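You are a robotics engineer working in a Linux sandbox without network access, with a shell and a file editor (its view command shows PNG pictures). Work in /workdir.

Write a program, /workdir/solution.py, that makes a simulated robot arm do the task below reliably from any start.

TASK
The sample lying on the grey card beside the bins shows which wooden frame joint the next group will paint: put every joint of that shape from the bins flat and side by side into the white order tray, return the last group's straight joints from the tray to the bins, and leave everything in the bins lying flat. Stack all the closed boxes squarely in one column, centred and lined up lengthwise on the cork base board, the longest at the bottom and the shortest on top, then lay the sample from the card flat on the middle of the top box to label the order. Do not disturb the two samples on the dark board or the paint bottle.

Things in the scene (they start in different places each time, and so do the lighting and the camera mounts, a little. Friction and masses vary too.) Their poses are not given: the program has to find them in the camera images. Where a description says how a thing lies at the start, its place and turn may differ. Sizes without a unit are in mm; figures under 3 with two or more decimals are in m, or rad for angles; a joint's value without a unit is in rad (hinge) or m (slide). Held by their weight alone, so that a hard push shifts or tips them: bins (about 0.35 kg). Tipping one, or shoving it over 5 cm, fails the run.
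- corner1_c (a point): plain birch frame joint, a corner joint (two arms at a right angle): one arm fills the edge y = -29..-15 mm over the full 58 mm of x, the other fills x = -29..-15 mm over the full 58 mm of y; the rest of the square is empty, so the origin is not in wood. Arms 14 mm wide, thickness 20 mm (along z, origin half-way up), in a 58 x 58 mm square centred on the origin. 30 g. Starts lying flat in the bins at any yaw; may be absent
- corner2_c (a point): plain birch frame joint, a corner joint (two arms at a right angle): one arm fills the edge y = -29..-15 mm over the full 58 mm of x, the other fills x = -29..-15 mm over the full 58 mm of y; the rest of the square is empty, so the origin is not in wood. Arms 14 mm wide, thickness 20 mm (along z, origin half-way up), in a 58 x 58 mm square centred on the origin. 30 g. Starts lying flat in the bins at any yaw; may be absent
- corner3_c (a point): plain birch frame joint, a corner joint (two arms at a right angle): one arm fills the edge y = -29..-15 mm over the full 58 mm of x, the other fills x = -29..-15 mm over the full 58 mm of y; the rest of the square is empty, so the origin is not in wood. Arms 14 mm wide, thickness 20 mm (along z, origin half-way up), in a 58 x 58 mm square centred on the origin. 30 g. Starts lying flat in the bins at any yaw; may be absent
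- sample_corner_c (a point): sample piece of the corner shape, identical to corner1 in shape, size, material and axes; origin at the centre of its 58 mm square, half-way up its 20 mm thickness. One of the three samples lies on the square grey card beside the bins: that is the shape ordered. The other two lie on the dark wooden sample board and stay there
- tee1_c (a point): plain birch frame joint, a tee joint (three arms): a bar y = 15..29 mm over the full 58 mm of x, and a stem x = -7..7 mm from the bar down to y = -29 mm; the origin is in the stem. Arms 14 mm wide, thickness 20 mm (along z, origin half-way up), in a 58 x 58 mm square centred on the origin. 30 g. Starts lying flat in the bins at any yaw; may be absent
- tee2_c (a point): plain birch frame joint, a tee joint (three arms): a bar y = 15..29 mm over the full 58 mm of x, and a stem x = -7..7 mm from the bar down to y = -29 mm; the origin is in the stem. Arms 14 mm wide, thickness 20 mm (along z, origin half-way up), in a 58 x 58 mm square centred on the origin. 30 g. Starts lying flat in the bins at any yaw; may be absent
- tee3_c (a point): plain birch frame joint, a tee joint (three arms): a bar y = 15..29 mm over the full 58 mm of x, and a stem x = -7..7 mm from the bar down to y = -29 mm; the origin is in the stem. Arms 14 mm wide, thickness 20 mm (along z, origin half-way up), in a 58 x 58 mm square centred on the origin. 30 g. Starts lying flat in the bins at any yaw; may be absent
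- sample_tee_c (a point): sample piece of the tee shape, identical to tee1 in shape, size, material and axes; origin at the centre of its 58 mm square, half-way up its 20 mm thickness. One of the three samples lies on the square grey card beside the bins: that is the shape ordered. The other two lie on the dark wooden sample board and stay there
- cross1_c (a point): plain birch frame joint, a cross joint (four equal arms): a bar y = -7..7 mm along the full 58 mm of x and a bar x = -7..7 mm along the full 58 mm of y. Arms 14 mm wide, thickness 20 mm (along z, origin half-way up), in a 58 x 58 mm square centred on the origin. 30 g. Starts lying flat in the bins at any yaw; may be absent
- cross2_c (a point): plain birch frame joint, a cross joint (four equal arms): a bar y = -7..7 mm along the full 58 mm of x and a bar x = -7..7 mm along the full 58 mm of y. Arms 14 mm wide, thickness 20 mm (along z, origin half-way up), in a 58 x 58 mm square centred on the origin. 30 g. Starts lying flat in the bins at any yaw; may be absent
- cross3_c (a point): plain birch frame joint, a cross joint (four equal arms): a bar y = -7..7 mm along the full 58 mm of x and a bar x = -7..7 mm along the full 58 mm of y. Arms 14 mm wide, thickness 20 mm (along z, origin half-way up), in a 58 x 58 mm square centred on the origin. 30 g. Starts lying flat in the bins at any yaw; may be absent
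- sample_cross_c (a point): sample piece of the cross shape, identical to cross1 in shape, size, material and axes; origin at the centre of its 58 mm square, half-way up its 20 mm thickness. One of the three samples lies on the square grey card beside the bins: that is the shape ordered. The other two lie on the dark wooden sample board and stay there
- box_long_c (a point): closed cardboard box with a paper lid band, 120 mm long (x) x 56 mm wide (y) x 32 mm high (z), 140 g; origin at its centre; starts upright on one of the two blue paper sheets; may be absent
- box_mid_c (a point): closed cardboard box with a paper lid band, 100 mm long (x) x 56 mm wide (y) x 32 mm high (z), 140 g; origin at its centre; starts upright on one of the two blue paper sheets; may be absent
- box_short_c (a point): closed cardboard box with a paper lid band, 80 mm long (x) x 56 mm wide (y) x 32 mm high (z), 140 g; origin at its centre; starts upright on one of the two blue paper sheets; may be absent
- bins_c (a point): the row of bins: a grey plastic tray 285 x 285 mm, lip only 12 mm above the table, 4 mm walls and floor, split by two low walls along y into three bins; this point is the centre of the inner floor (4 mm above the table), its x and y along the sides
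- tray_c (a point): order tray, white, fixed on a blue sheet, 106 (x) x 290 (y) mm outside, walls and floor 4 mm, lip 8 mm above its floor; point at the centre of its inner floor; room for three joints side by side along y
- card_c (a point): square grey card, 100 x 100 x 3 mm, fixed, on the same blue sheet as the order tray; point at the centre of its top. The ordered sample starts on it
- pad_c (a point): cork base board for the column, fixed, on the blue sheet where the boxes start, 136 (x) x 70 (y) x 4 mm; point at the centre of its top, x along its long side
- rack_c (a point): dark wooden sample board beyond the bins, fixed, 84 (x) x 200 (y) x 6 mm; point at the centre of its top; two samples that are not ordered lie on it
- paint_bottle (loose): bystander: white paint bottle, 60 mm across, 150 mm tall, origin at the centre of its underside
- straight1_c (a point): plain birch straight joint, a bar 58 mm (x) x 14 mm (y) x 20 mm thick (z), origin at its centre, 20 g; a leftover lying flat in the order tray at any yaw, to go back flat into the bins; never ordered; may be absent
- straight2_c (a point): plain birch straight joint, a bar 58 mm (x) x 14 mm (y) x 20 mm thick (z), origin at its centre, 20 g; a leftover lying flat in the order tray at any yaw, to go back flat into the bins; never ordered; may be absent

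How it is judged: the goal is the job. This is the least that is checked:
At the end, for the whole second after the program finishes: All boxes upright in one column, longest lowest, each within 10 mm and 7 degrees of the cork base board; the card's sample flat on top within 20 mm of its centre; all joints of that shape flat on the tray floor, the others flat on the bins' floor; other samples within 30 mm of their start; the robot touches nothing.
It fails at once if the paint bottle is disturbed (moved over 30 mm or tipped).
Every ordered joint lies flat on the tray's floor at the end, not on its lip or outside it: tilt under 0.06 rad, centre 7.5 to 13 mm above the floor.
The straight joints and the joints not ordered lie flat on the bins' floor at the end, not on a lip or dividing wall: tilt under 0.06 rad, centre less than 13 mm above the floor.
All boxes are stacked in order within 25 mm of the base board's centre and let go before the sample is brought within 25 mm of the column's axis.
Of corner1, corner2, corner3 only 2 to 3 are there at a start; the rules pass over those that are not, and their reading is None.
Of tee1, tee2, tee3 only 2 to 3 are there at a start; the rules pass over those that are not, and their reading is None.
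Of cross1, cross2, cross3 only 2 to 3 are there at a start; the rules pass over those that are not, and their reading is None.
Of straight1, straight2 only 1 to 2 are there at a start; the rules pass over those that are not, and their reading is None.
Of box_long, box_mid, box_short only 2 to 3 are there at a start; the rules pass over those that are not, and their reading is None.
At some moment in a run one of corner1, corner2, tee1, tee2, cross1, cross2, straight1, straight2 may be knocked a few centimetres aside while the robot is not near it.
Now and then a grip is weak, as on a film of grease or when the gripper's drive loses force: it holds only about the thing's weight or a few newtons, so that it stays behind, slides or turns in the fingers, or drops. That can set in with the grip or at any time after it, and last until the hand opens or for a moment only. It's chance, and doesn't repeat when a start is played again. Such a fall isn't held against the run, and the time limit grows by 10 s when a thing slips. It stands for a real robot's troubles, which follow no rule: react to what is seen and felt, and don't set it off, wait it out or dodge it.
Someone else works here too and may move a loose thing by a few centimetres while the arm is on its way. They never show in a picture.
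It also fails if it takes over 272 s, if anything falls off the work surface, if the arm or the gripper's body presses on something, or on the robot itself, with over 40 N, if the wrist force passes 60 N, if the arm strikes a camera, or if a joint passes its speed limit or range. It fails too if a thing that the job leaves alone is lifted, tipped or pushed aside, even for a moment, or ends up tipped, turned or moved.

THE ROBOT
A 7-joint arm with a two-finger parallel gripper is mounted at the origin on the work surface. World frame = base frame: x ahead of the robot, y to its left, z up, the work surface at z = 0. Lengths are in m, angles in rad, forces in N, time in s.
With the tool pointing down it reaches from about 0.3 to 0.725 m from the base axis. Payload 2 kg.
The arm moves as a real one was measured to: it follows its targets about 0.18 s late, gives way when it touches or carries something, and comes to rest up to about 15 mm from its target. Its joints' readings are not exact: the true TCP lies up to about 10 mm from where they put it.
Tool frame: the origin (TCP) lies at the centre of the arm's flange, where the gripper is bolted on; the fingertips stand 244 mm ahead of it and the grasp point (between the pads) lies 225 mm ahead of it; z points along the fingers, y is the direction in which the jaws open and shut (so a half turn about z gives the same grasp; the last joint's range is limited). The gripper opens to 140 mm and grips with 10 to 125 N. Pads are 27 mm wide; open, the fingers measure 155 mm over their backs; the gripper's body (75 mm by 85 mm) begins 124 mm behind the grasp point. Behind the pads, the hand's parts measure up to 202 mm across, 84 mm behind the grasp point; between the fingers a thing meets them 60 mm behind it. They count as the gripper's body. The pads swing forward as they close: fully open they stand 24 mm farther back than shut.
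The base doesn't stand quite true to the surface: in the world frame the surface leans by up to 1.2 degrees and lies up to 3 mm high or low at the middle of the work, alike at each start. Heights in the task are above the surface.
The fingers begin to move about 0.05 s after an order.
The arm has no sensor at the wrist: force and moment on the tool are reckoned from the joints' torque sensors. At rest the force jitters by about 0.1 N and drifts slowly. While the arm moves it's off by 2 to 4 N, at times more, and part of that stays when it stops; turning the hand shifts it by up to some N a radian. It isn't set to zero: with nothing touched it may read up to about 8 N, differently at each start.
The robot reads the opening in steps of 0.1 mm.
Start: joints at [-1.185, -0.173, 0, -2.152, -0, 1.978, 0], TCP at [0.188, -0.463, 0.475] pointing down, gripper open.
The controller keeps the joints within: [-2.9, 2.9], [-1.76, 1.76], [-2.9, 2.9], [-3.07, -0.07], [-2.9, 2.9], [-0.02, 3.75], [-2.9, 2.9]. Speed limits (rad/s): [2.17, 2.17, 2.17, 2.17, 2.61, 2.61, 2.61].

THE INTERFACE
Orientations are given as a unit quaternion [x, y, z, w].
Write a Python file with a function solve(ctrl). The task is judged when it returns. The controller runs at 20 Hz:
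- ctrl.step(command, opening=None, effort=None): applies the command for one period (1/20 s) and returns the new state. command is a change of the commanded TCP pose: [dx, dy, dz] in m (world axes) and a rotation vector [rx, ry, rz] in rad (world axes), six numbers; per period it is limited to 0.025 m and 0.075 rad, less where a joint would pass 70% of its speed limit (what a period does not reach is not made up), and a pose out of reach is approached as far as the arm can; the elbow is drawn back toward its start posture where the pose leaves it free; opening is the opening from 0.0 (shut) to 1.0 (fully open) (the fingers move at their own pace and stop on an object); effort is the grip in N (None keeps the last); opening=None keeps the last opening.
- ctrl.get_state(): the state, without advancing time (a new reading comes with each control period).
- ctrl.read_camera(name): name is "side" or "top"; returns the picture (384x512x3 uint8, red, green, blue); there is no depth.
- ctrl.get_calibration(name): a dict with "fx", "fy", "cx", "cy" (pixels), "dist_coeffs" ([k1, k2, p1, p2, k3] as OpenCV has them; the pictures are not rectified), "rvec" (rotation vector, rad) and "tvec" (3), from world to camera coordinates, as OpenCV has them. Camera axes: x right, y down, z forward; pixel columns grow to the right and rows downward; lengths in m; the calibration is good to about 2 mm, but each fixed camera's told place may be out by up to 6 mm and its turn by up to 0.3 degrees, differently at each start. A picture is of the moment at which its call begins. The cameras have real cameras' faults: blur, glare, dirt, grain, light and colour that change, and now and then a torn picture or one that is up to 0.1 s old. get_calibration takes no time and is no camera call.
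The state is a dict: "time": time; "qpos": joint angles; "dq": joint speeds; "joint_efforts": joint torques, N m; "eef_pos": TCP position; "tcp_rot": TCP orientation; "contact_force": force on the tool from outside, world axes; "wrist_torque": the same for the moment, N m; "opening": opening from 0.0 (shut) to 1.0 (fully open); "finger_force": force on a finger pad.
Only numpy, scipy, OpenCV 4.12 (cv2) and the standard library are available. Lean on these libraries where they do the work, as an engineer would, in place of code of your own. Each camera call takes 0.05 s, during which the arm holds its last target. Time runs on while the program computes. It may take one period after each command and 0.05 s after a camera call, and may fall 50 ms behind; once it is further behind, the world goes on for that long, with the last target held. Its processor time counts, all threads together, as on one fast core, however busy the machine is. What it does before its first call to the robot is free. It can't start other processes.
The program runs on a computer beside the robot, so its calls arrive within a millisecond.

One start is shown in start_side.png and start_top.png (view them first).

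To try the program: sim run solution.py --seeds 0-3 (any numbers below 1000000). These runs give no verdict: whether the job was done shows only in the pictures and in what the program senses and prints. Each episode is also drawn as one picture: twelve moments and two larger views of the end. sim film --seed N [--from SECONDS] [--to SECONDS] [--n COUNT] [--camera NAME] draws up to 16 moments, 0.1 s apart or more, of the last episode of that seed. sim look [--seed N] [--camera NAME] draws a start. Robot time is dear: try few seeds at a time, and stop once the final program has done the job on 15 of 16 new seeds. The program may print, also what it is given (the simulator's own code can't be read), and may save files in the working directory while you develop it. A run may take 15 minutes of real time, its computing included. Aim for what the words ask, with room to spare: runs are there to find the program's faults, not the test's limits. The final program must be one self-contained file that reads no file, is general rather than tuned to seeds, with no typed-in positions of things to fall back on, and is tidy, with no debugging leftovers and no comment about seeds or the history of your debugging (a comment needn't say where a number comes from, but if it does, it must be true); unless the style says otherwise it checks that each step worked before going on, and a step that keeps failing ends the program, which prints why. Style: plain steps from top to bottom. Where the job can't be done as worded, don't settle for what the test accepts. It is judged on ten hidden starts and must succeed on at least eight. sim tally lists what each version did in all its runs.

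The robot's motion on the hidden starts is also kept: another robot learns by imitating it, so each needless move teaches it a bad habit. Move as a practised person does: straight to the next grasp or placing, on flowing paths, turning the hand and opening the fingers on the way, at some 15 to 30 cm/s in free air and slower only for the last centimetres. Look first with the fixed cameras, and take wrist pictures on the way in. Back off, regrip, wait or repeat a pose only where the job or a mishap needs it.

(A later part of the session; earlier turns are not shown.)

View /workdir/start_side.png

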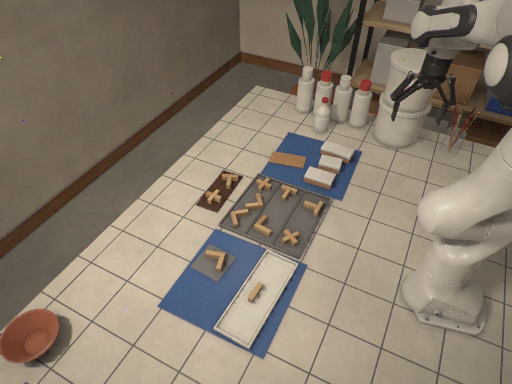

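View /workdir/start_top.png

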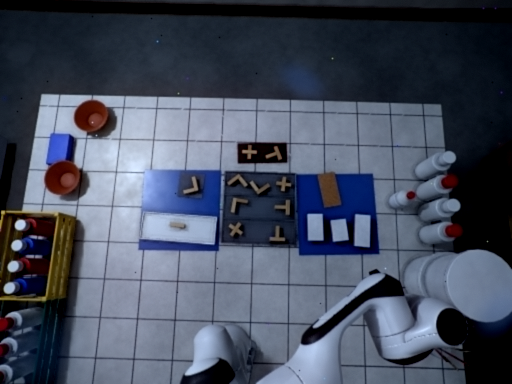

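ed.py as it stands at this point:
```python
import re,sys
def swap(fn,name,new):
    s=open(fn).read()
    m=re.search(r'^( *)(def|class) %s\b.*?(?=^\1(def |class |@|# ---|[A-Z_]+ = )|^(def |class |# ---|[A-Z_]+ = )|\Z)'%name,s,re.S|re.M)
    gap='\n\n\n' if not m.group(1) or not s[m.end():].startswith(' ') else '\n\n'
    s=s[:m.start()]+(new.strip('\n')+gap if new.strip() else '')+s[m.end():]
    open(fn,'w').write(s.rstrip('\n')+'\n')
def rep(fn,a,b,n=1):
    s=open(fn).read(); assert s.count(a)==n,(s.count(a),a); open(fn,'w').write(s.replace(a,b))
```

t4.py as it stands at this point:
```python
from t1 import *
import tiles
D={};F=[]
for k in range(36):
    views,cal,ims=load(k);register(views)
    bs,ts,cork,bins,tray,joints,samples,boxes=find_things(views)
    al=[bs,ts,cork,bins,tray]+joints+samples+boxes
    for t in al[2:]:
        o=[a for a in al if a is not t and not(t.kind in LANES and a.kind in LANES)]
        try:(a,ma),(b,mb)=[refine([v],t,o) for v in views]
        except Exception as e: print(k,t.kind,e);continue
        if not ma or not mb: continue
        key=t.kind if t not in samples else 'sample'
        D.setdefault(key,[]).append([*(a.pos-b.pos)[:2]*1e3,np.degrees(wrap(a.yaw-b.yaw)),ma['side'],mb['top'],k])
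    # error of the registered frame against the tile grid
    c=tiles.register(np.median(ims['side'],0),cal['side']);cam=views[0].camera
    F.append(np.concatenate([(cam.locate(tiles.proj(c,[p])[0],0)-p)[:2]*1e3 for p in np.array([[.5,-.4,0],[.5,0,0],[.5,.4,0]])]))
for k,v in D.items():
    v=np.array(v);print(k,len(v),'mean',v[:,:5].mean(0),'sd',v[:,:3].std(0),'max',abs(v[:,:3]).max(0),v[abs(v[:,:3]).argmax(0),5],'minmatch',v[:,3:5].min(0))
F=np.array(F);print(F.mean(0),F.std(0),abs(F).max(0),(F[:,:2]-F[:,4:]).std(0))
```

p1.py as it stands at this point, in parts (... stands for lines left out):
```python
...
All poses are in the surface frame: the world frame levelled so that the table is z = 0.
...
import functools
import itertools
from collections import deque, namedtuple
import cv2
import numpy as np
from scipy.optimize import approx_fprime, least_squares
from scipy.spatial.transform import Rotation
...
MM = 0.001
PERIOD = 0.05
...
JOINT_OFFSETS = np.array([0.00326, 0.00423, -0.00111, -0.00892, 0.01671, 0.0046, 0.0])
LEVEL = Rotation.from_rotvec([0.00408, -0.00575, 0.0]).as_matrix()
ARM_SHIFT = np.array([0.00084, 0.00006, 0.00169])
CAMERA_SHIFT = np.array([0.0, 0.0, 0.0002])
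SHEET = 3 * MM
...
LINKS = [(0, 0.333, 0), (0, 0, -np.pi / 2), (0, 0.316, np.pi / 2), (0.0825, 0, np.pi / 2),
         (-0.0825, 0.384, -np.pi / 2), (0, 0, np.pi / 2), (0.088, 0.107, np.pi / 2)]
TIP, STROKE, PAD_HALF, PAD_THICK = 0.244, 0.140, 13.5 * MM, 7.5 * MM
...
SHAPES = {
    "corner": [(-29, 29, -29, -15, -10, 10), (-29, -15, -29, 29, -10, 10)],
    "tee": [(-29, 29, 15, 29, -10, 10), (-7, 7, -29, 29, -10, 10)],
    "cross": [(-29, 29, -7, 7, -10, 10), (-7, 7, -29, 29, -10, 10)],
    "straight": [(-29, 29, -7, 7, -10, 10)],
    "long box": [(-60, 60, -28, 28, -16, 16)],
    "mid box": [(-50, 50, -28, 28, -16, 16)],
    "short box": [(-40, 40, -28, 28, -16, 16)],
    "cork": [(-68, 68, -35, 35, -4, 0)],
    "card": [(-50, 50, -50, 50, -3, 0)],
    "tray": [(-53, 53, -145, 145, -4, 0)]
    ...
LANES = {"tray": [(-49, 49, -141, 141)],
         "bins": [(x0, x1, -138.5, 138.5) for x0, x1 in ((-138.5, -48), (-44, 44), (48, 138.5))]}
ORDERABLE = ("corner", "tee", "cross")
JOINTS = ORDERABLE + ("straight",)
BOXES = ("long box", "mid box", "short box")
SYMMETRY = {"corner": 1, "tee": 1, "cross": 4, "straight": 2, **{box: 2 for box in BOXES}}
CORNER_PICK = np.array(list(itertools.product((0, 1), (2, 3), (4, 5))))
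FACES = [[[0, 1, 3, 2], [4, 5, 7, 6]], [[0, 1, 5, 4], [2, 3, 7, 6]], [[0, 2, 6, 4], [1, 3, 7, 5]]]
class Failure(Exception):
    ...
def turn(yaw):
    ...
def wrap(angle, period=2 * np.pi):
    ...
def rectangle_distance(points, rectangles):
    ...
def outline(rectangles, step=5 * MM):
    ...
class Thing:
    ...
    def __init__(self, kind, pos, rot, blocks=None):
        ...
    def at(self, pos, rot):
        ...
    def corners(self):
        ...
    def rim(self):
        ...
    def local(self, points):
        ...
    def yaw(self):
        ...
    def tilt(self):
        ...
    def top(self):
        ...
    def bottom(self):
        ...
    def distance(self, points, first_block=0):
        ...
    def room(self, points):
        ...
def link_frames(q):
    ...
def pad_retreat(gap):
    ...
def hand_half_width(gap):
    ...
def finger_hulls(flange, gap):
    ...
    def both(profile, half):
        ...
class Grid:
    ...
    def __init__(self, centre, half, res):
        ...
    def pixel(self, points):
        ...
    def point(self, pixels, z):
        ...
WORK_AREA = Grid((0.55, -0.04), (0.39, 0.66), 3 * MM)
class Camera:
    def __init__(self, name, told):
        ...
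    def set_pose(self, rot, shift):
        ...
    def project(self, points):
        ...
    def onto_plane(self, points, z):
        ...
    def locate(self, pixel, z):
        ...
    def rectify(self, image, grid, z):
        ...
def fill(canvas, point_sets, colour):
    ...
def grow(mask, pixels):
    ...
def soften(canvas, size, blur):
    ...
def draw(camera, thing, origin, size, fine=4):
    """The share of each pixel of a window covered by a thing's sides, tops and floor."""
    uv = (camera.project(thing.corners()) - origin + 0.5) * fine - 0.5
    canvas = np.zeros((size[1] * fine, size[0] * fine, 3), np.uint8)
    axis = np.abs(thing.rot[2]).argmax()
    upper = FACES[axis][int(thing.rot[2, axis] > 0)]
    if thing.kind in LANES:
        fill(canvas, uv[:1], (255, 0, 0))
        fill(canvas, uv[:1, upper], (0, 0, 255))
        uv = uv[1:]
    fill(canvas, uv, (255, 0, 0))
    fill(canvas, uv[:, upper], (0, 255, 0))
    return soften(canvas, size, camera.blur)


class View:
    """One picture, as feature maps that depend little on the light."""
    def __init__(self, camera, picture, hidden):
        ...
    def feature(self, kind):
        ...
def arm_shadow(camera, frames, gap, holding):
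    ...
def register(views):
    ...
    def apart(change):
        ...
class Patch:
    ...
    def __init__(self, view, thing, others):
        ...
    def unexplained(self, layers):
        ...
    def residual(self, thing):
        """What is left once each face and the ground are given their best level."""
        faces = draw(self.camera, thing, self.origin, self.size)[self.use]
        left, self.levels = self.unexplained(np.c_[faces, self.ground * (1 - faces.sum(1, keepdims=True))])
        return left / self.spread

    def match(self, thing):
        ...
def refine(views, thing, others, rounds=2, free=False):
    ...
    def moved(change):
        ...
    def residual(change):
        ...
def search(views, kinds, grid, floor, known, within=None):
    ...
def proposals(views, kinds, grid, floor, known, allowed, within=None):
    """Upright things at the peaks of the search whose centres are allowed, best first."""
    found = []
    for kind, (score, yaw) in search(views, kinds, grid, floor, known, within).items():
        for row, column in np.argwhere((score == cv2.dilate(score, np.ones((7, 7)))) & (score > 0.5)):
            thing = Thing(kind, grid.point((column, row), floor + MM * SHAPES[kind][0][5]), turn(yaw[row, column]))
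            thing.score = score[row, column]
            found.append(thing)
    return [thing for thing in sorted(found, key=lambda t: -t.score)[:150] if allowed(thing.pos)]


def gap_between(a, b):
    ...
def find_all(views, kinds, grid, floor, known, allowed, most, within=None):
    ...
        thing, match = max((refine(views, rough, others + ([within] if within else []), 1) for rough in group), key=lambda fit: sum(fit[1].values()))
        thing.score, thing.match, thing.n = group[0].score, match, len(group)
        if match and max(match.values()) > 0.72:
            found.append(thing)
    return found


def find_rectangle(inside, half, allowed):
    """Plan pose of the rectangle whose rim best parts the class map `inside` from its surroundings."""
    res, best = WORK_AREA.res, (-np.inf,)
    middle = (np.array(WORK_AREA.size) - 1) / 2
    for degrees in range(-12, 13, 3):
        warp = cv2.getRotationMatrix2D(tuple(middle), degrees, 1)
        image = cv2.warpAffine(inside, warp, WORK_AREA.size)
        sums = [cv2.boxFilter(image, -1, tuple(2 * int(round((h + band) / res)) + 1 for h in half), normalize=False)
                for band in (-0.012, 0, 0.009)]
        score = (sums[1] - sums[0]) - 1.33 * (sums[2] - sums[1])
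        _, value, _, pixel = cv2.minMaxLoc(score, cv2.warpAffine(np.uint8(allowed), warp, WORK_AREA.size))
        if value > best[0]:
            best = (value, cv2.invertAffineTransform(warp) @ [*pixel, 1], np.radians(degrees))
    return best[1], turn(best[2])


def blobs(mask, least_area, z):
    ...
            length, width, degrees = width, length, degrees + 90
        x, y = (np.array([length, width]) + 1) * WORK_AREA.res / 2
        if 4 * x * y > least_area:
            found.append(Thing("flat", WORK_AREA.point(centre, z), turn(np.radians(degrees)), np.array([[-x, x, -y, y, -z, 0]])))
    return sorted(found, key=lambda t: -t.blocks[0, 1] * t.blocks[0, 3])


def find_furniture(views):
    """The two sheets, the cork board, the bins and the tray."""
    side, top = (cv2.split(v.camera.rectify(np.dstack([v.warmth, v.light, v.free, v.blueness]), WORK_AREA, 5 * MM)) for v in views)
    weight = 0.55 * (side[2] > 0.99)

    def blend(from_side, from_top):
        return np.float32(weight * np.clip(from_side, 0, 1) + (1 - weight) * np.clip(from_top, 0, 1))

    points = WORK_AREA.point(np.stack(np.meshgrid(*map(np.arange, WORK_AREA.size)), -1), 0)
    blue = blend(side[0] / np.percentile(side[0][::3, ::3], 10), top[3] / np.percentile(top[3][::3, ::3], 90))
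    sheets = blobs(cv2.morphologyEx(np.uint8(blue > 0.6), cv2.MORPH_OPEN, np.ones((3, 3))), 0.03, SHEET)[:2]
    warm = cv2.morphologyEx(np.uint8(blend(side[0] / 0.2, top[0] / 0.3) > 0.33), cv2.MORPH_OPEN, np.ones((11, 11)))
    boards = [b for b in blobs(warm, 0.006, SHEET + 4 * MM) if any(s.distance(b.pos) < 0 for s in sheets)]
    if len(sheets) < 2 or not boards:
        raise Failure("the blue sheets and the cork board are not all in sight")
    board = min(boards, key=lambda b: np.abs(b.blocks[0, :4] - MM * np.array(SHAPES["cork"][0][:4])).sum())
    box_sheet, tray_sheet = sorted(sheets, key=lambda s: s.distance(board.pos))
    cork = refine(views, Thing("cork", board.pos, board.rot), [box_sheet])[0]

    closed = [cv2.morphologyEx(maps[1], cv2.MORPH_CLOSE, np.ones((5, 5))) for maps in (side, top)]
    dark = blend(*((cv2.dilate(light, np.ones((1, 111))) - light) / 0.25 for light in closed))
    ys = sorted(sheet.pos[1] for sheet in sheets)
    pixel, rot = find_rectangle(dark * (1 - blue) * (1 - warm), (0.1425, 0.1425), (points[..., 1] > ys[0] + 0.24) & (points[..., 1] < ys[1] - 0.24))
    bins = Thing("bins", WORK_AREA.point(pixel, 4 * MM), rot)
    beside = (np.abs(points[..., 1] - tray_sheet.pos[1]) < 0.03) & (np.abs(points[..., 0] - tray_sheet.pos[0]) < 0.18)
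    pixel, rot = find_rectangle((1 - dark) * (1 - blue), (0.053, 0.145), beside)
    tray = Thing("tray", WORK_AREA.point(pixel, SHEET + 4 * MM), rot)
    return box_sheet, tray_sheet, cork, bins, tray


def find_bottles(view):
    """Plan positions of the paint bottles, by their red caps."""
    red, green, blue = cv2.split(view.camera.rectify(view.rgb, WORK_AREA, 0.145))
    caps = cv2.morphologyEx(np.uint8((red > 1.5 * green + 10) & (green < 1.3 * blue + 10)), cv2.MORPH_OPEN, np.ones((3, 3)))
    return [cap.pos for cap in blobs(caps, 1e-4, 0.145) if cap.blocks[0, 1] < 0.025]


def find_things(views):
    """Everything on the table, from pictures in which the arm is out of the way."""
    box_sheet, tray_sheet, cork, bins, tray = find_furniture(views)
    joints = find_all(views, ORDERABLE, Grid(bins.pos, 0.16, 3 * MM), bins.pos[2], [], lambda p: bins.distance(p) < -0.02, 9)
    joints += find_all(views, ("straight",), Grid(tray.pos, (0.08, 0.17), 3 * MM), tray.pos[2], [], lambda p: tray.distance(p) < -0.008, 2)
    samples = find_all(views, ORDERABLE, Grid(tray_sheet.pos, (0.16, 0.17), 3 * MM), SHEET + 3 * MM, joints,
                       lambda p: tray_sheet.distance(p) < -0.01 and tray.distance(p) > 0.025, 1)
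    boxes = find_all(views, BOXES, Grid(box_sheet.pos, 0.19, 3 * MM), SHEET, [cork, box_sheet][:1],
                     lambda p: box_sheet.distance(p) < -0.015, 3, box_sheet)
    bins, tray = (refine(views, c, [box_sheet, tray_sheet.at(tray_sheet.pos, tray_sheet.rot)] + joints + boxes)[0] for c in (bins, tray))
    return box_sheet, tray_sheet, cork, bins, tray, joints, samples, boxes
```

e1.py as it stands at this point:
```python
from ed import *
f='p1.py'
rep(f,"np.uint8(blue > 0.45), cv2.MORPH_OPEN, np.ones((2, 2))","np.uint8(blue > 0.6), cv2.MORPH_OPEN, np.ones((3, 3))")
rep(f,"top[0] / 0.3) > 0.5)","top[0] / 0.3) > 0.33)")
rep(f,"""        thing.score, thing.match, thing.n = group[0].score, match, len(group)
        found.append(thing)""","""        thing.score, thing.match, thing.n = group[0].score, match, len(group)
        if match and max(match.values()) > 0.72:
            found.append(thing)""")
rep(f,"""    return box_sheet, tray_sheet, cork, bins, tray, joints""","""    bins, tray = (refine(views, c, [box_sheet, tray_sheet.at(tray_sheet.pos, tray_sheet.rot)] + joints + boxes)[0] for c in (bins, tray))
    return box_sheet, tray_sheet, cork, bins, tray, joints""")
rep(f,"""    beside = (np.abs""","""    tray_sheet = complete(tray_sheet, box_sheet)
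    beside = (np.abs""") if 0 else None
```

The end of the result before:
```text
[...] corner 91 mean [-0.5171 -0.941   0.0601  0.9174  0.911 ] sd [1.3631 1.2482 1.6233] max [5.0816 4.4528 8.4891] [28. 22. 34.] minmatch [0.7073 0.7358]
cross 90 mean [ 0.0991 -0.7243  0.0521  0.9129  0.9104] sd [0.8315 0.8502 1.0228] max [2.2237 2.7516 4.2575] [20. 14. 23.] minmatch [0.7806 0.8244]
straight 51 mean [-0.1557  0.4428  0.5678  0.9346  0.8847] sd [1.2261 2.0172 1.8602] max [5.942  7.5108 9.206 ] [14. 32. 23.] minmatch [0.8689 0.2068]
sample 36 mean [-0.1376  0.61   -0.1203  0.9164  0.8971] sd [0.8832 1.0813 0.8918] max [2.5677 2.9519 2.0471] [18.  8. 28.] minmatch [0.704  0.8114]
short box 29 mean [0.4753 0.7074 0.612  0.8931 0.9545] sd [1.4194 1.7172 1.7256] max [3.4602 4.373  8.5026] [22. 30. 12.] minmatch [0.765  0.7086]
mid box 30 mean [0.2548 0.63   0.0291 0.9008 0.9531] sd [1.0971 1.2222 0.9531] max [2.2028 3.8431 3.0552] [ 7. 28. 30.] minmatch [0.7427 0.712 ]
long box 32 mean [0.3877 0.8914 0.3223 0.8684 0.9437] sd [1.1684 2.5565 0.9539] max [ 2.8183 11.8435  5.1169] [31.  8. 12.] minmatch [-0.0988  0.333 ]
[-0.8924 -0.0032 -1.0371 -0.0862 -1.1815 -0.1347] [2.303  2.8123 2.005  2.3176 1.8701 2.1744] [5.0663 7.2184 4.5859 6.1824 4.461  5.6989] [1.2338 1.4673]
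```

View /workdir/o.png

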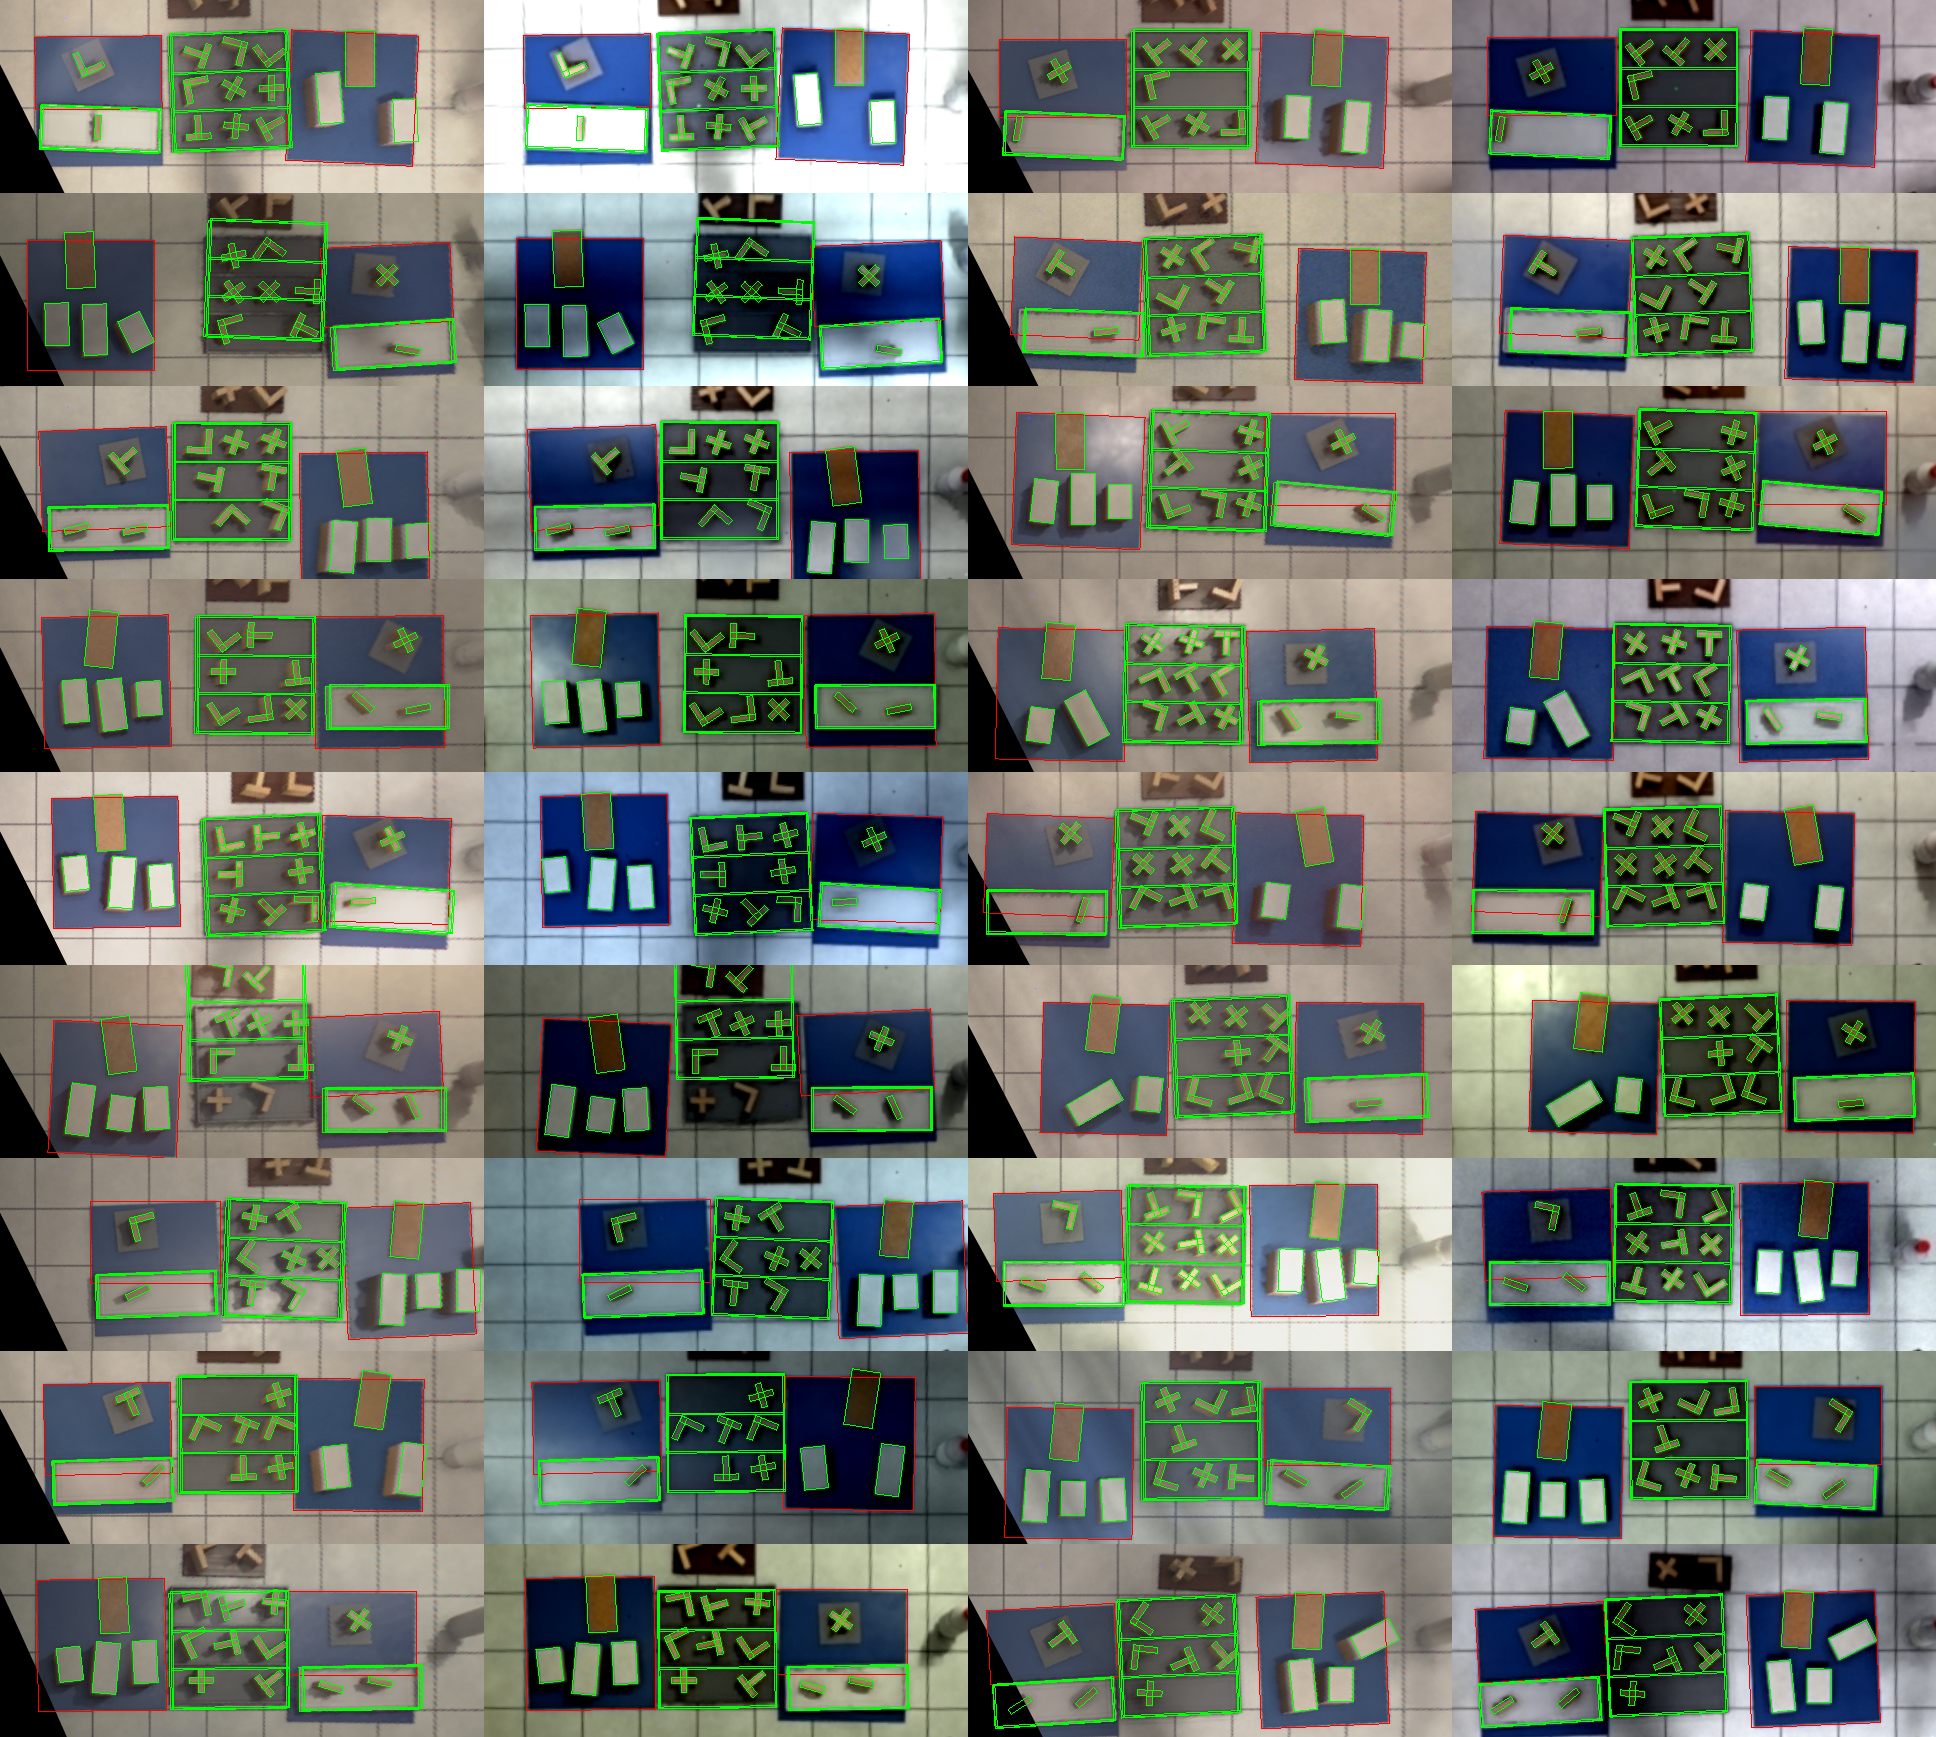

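```bash
cd /workdir; cat > e1.py <<'E'
from ed import *
f='p1.py'
swap(f,'find_rectangle','''
def find_container(kind, floor, along, across, allowed):
    """The pose at which a container's rim best follows the edge maps.

    `along` is positive where the brightness changes, going along x, as it does on entering
    the container; `across` is the strength of any edge met going along y.
    """
    nx, ny = (int(round(MM * half / WORK_AREA.res)) for half in SHAPES[kind][0][1:4:2])
    middle, best = (np.array(WORK_AREA.size) - 1) / 2, (-np.inf,)
    for degrees in range(-12, 13, 2):
        warp = cv2.getRotationMatrix2D(tuple(middle), degrees, 1)
        ends, sides, where = (cv2.warpAffine(np.float32(m), warp, WORK_AREA.size) for m in (along, across, allowed))
        ends, sides = cv2.blur(ends, (1, 2 * ny + 1)), cv2.blur(sides, (2 * nx + 1, 1))
        near, far = np.roll(ends, nx, 1), -np.roll(ends, -nx, 1)
        score = near + far + np.minimum(near, far) + np.roll(sides, ny, 0) + np.roll(sides, -ny, 0)
        _, value, _, pixel = cv2.minMaxLoc(score, np.uint8(where > 0.5))
        if value > best[0]:
            best = (value, cv2.invertAffineTransform(warp) @ [*pixel, 1], np.radians(degrees))
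    return Thing(kind, WORK_AREA.point(best[1], floor), turn(best[2]))
''')
swap(f,'find_furniture','''
def find_furniture(views):
    """The two sheets, the cork board, the bins and the tray."""
    side, top = (cv2.split(v.camera.rectify(np.dstack([v.warmth, v.light, v.free, v.blueness]), WORK_AREA, 6 * MM))
                 for v in views)
    weight = 0.55 * (side[2] > 0.99)

    def blend(from_side, from_top, low=0):
        return np.float32(weight * np.clip(from_side, low, 1) + (1 - weight) * np.clip(from_top, low, 1))

    def change(image, axis):
        return np.roll(image, -1, axis) + np.roll(image, -2, axis) - np.roll(image, 1, axis) - np.roll(image, 2, axis)

    blue = blend(side[0] / np.percentile(side[0][::3, ::3], 10), top[3] / np.percentile(top[3][::3, ::3], 90))
    paper = cv2.morphologyEx(np.uint8(blue > 0.6), cv2.MORPH_OPEN, np.ones((3, 3)))
    sheets = blobs(cv2.morphologyEx(paper, cv2.MORPH_CLOSE, np.ones((1, 45))), 0.03, SHEET)[:2]
    warm = cv2.morphologyEx(np.uint8(blend(side[0] / 0.2, top[0] / 0.3) > 0.33), cv2.MORPH_OPEN, np.ones((11, 11)))
    boards = [b for b in blobs(warm, 0.006, SHEET + 4 * MM) if any(s.distance(b.pos) < 0 for s in sheets)]
    if len(sheets) < 2 or not boards:
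        raise Failure("the blue sheets and the cork board are not all in sight")
    board = min(boards, key=lambda b: np.abs(b.blocks[0, :4] - MM * np.array(SHAPES["cork"][0][:4])).sum())
    box_sheet, tray_sheet = sorted(sheets, key=lambda s: s.distance(board.pos))

    shades = [np.log(cv2.morphologyEx(maps[1], cv2.MORPH_CLOSE, np.ones((5, 5))) + 0.05) for maps in (side, top)]
    brighter = blend(*(np.tanh(change(shade, 1) / 0.3) for shade in shades), low=-1)
    across = np.maximum(blend(*(np.tanh(np.abs(change(shade, 0)) / 0.3) for shade in shades)), np.abs(change(blue, 0)) / 2)
    x, y, _ = np.moveaxis(WORK_AREA.point(np.stack(np.meshgrid(*map(np.arange, WORK_AREA.size)), -1), 0), 2, 0)
    right, left = sorted(sheet.pos[1] for sheet in sheets)
    bins = find_container("bins", 4 * MM, -brighter, across, (y > right + 0.24) & (y < left - 0.24))
    tray = find_container("tray", SHEET + 4 * MM, brighter, across,
                          (np.abs(x - tray_sheet.pos[0]) < 0.2) & (np.abs(y - tray_sheet.pos[1]) < 0.025))
    return box_sheet, tray_sheet, Thing("cork", board.pos, board.rot), bins, tray
''')
rep(f,"""    bins, tray = (refine(views, c, [box_sheet, tray_sheet.at(tray_sheet.pos, tray_sheet.rot)] + joints + boxes)[0] for c in (bins, tray))""",
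"""    cork, bins, tray = (refine(views, c, [box_sheet, tray_sheet] + joints + boxes)[0] for c in (cork, bins, tray))""")
rep(f,"(score > 0.5)","(score > 0.7)")
rep(f,"""        return left / self.spread
""","""        if thing.kind in LANES:
            left = self.level_out(left)
        return left / self.spread

    def level_out(self, values):
        \"\"\"Take away the slow changes of light across a large patch.\"\"\"
        image = np.zeros(self.use.shape + (2,), np.float32)
        image[self.use] = np.c_[values, np.ones_like(values)]
        total, count = cv2.blur(image, (13, 13))[self.use].T
        return values - total / count
""")
E
python3 e1.py; export OPENBLAS_NUM_THREADS=1; python3 t1.py 0 18 | cut -c1-20 | tr '\n' ' '; cp o.png o2.png; python3 t1.py 18 36 >/dev/null;python3 t4.py
```

View /workdir/o.png

```text
0 73 33 t 0.02 0.66  1 75 41 t 0.02 0.69  2 78 48 t 0.02 0.71  3 79 44 t 0.02 0.70  4 75 34 t 0.02 0.69  5 77 50 t 0.02 0.69  6 50 34 t 0.02 0.69  7 77 50 t 0.02 0.71  8 69 48 t 0.02 0.68  9 57 27 t 0.02 0.69  10 72 41 t 0.02 0.73 11 46 21 t 0.02 0.68 12 78 34 t 0.02 0.70 13 75 44 t 0.02 0.67 14 76 46 t 0.02 0.65 15 74 46 t 0.02 0.66 16 73 44 t 0.02 0.66 17 73 37 t 0.02 0.68 cork 36 mean [-0.8803  0.8984 -0.0691  0.9858  0.9351] sd [1.156  0.9446 0.4627] max [3.1653 2.5315 1.1955] [28. 34. 11.] minmatch [0.963  0.6214]
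bins 36 mean [ 0.0573  0.2731 -0.0635  0.8372  0.8194] sd [0.5637 0.9826 0.1645] max [2.0445 3.5436 0.4875] [25.  3.  8.] minmatch [0.716  0.6506]
tray 36 mean [-0.2813  1.457  -0.0376  0.9159  0.9228] sd [0.7297 1.9654 0.1399] max [2.6679 9.1152 0.4166] [21. 21. 20.] minmatch [0.7565 0.7734]
tee 88 mean [-0.3268 -0.8804 -0.1657  0.9163  0.9054] sd [1.1661 1.014  1.029 ] max [3.7733 3.4237 3.0711] [34. 30. 34.] minmatch [0.7147 0.6973]
corner 91 mean [-0.4739 -0.9544  0.0524  0.9192  0.9114] sd [1.2848 1.184  1.4561] max [4.7365 4.4528 8.4891] [22. 22. 34.] minmatch [0.7653 0.7243]
cross 91 mean [ 0.0522 -0.6713 -0.0297  0.9128  0.9103] sd [0.8464 0.8384 1.0054] max [2.2237 2.4891 3.7293] [20.  2. 23.] minmatch [0.777  0.8237]
straight 50 mean [-0.1184  0.5148  0.6463  0.9341  0.898 ] sd [1.1345 1.6078 1.8807] max [5.8552 6.5933 9.206 ] [14. 14. 23.] minmatch [0.8689 0.4963]
sample 36 mean [-0.0805  0.5202 -0.069   0.9165  0.8977] sd [0.8841 1.1796 1.122 ] max [2.8126 3.3273 2.9723] [18.  8. 32.] minmatch [0.7029 0.812 ]
short box 29 mean [0.4386 0.9648 0.4991 0.8966 0.9545] sd [1.3292 2.0601 1.6957] max [2.971  7.5726 7.92  ] [11. 22. 12.] minmatch [0.7684 0.7079]
mid box 30 mean [0.2196 0.6852 0.0864 0.901  0.9528] sd [1.0332 1.3699 0.9958] max [2.0998 3.9265 3.4765] [33. 22. 30.] minmatch [0.7529 0.7071]
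long box 31 mean [0.4006 0.4187 0.2669 0.8999 0.9634] sd [1.1812 1.7808 0.755 ] max [2.9382 6.2812 3.809 ] [31.  9. 12.] minmatch [0.6751 0.8831]
[-0.8924 -0.0032 -1.0371 -0.0862 -1.1815 -0.1347] [2.303  2.8123 2.005  2.3176 1.8701 2.1744] [5.0663 7.2184 4.5859 6.1824 4.461  5.6989] [1.2338 1.4673]
```

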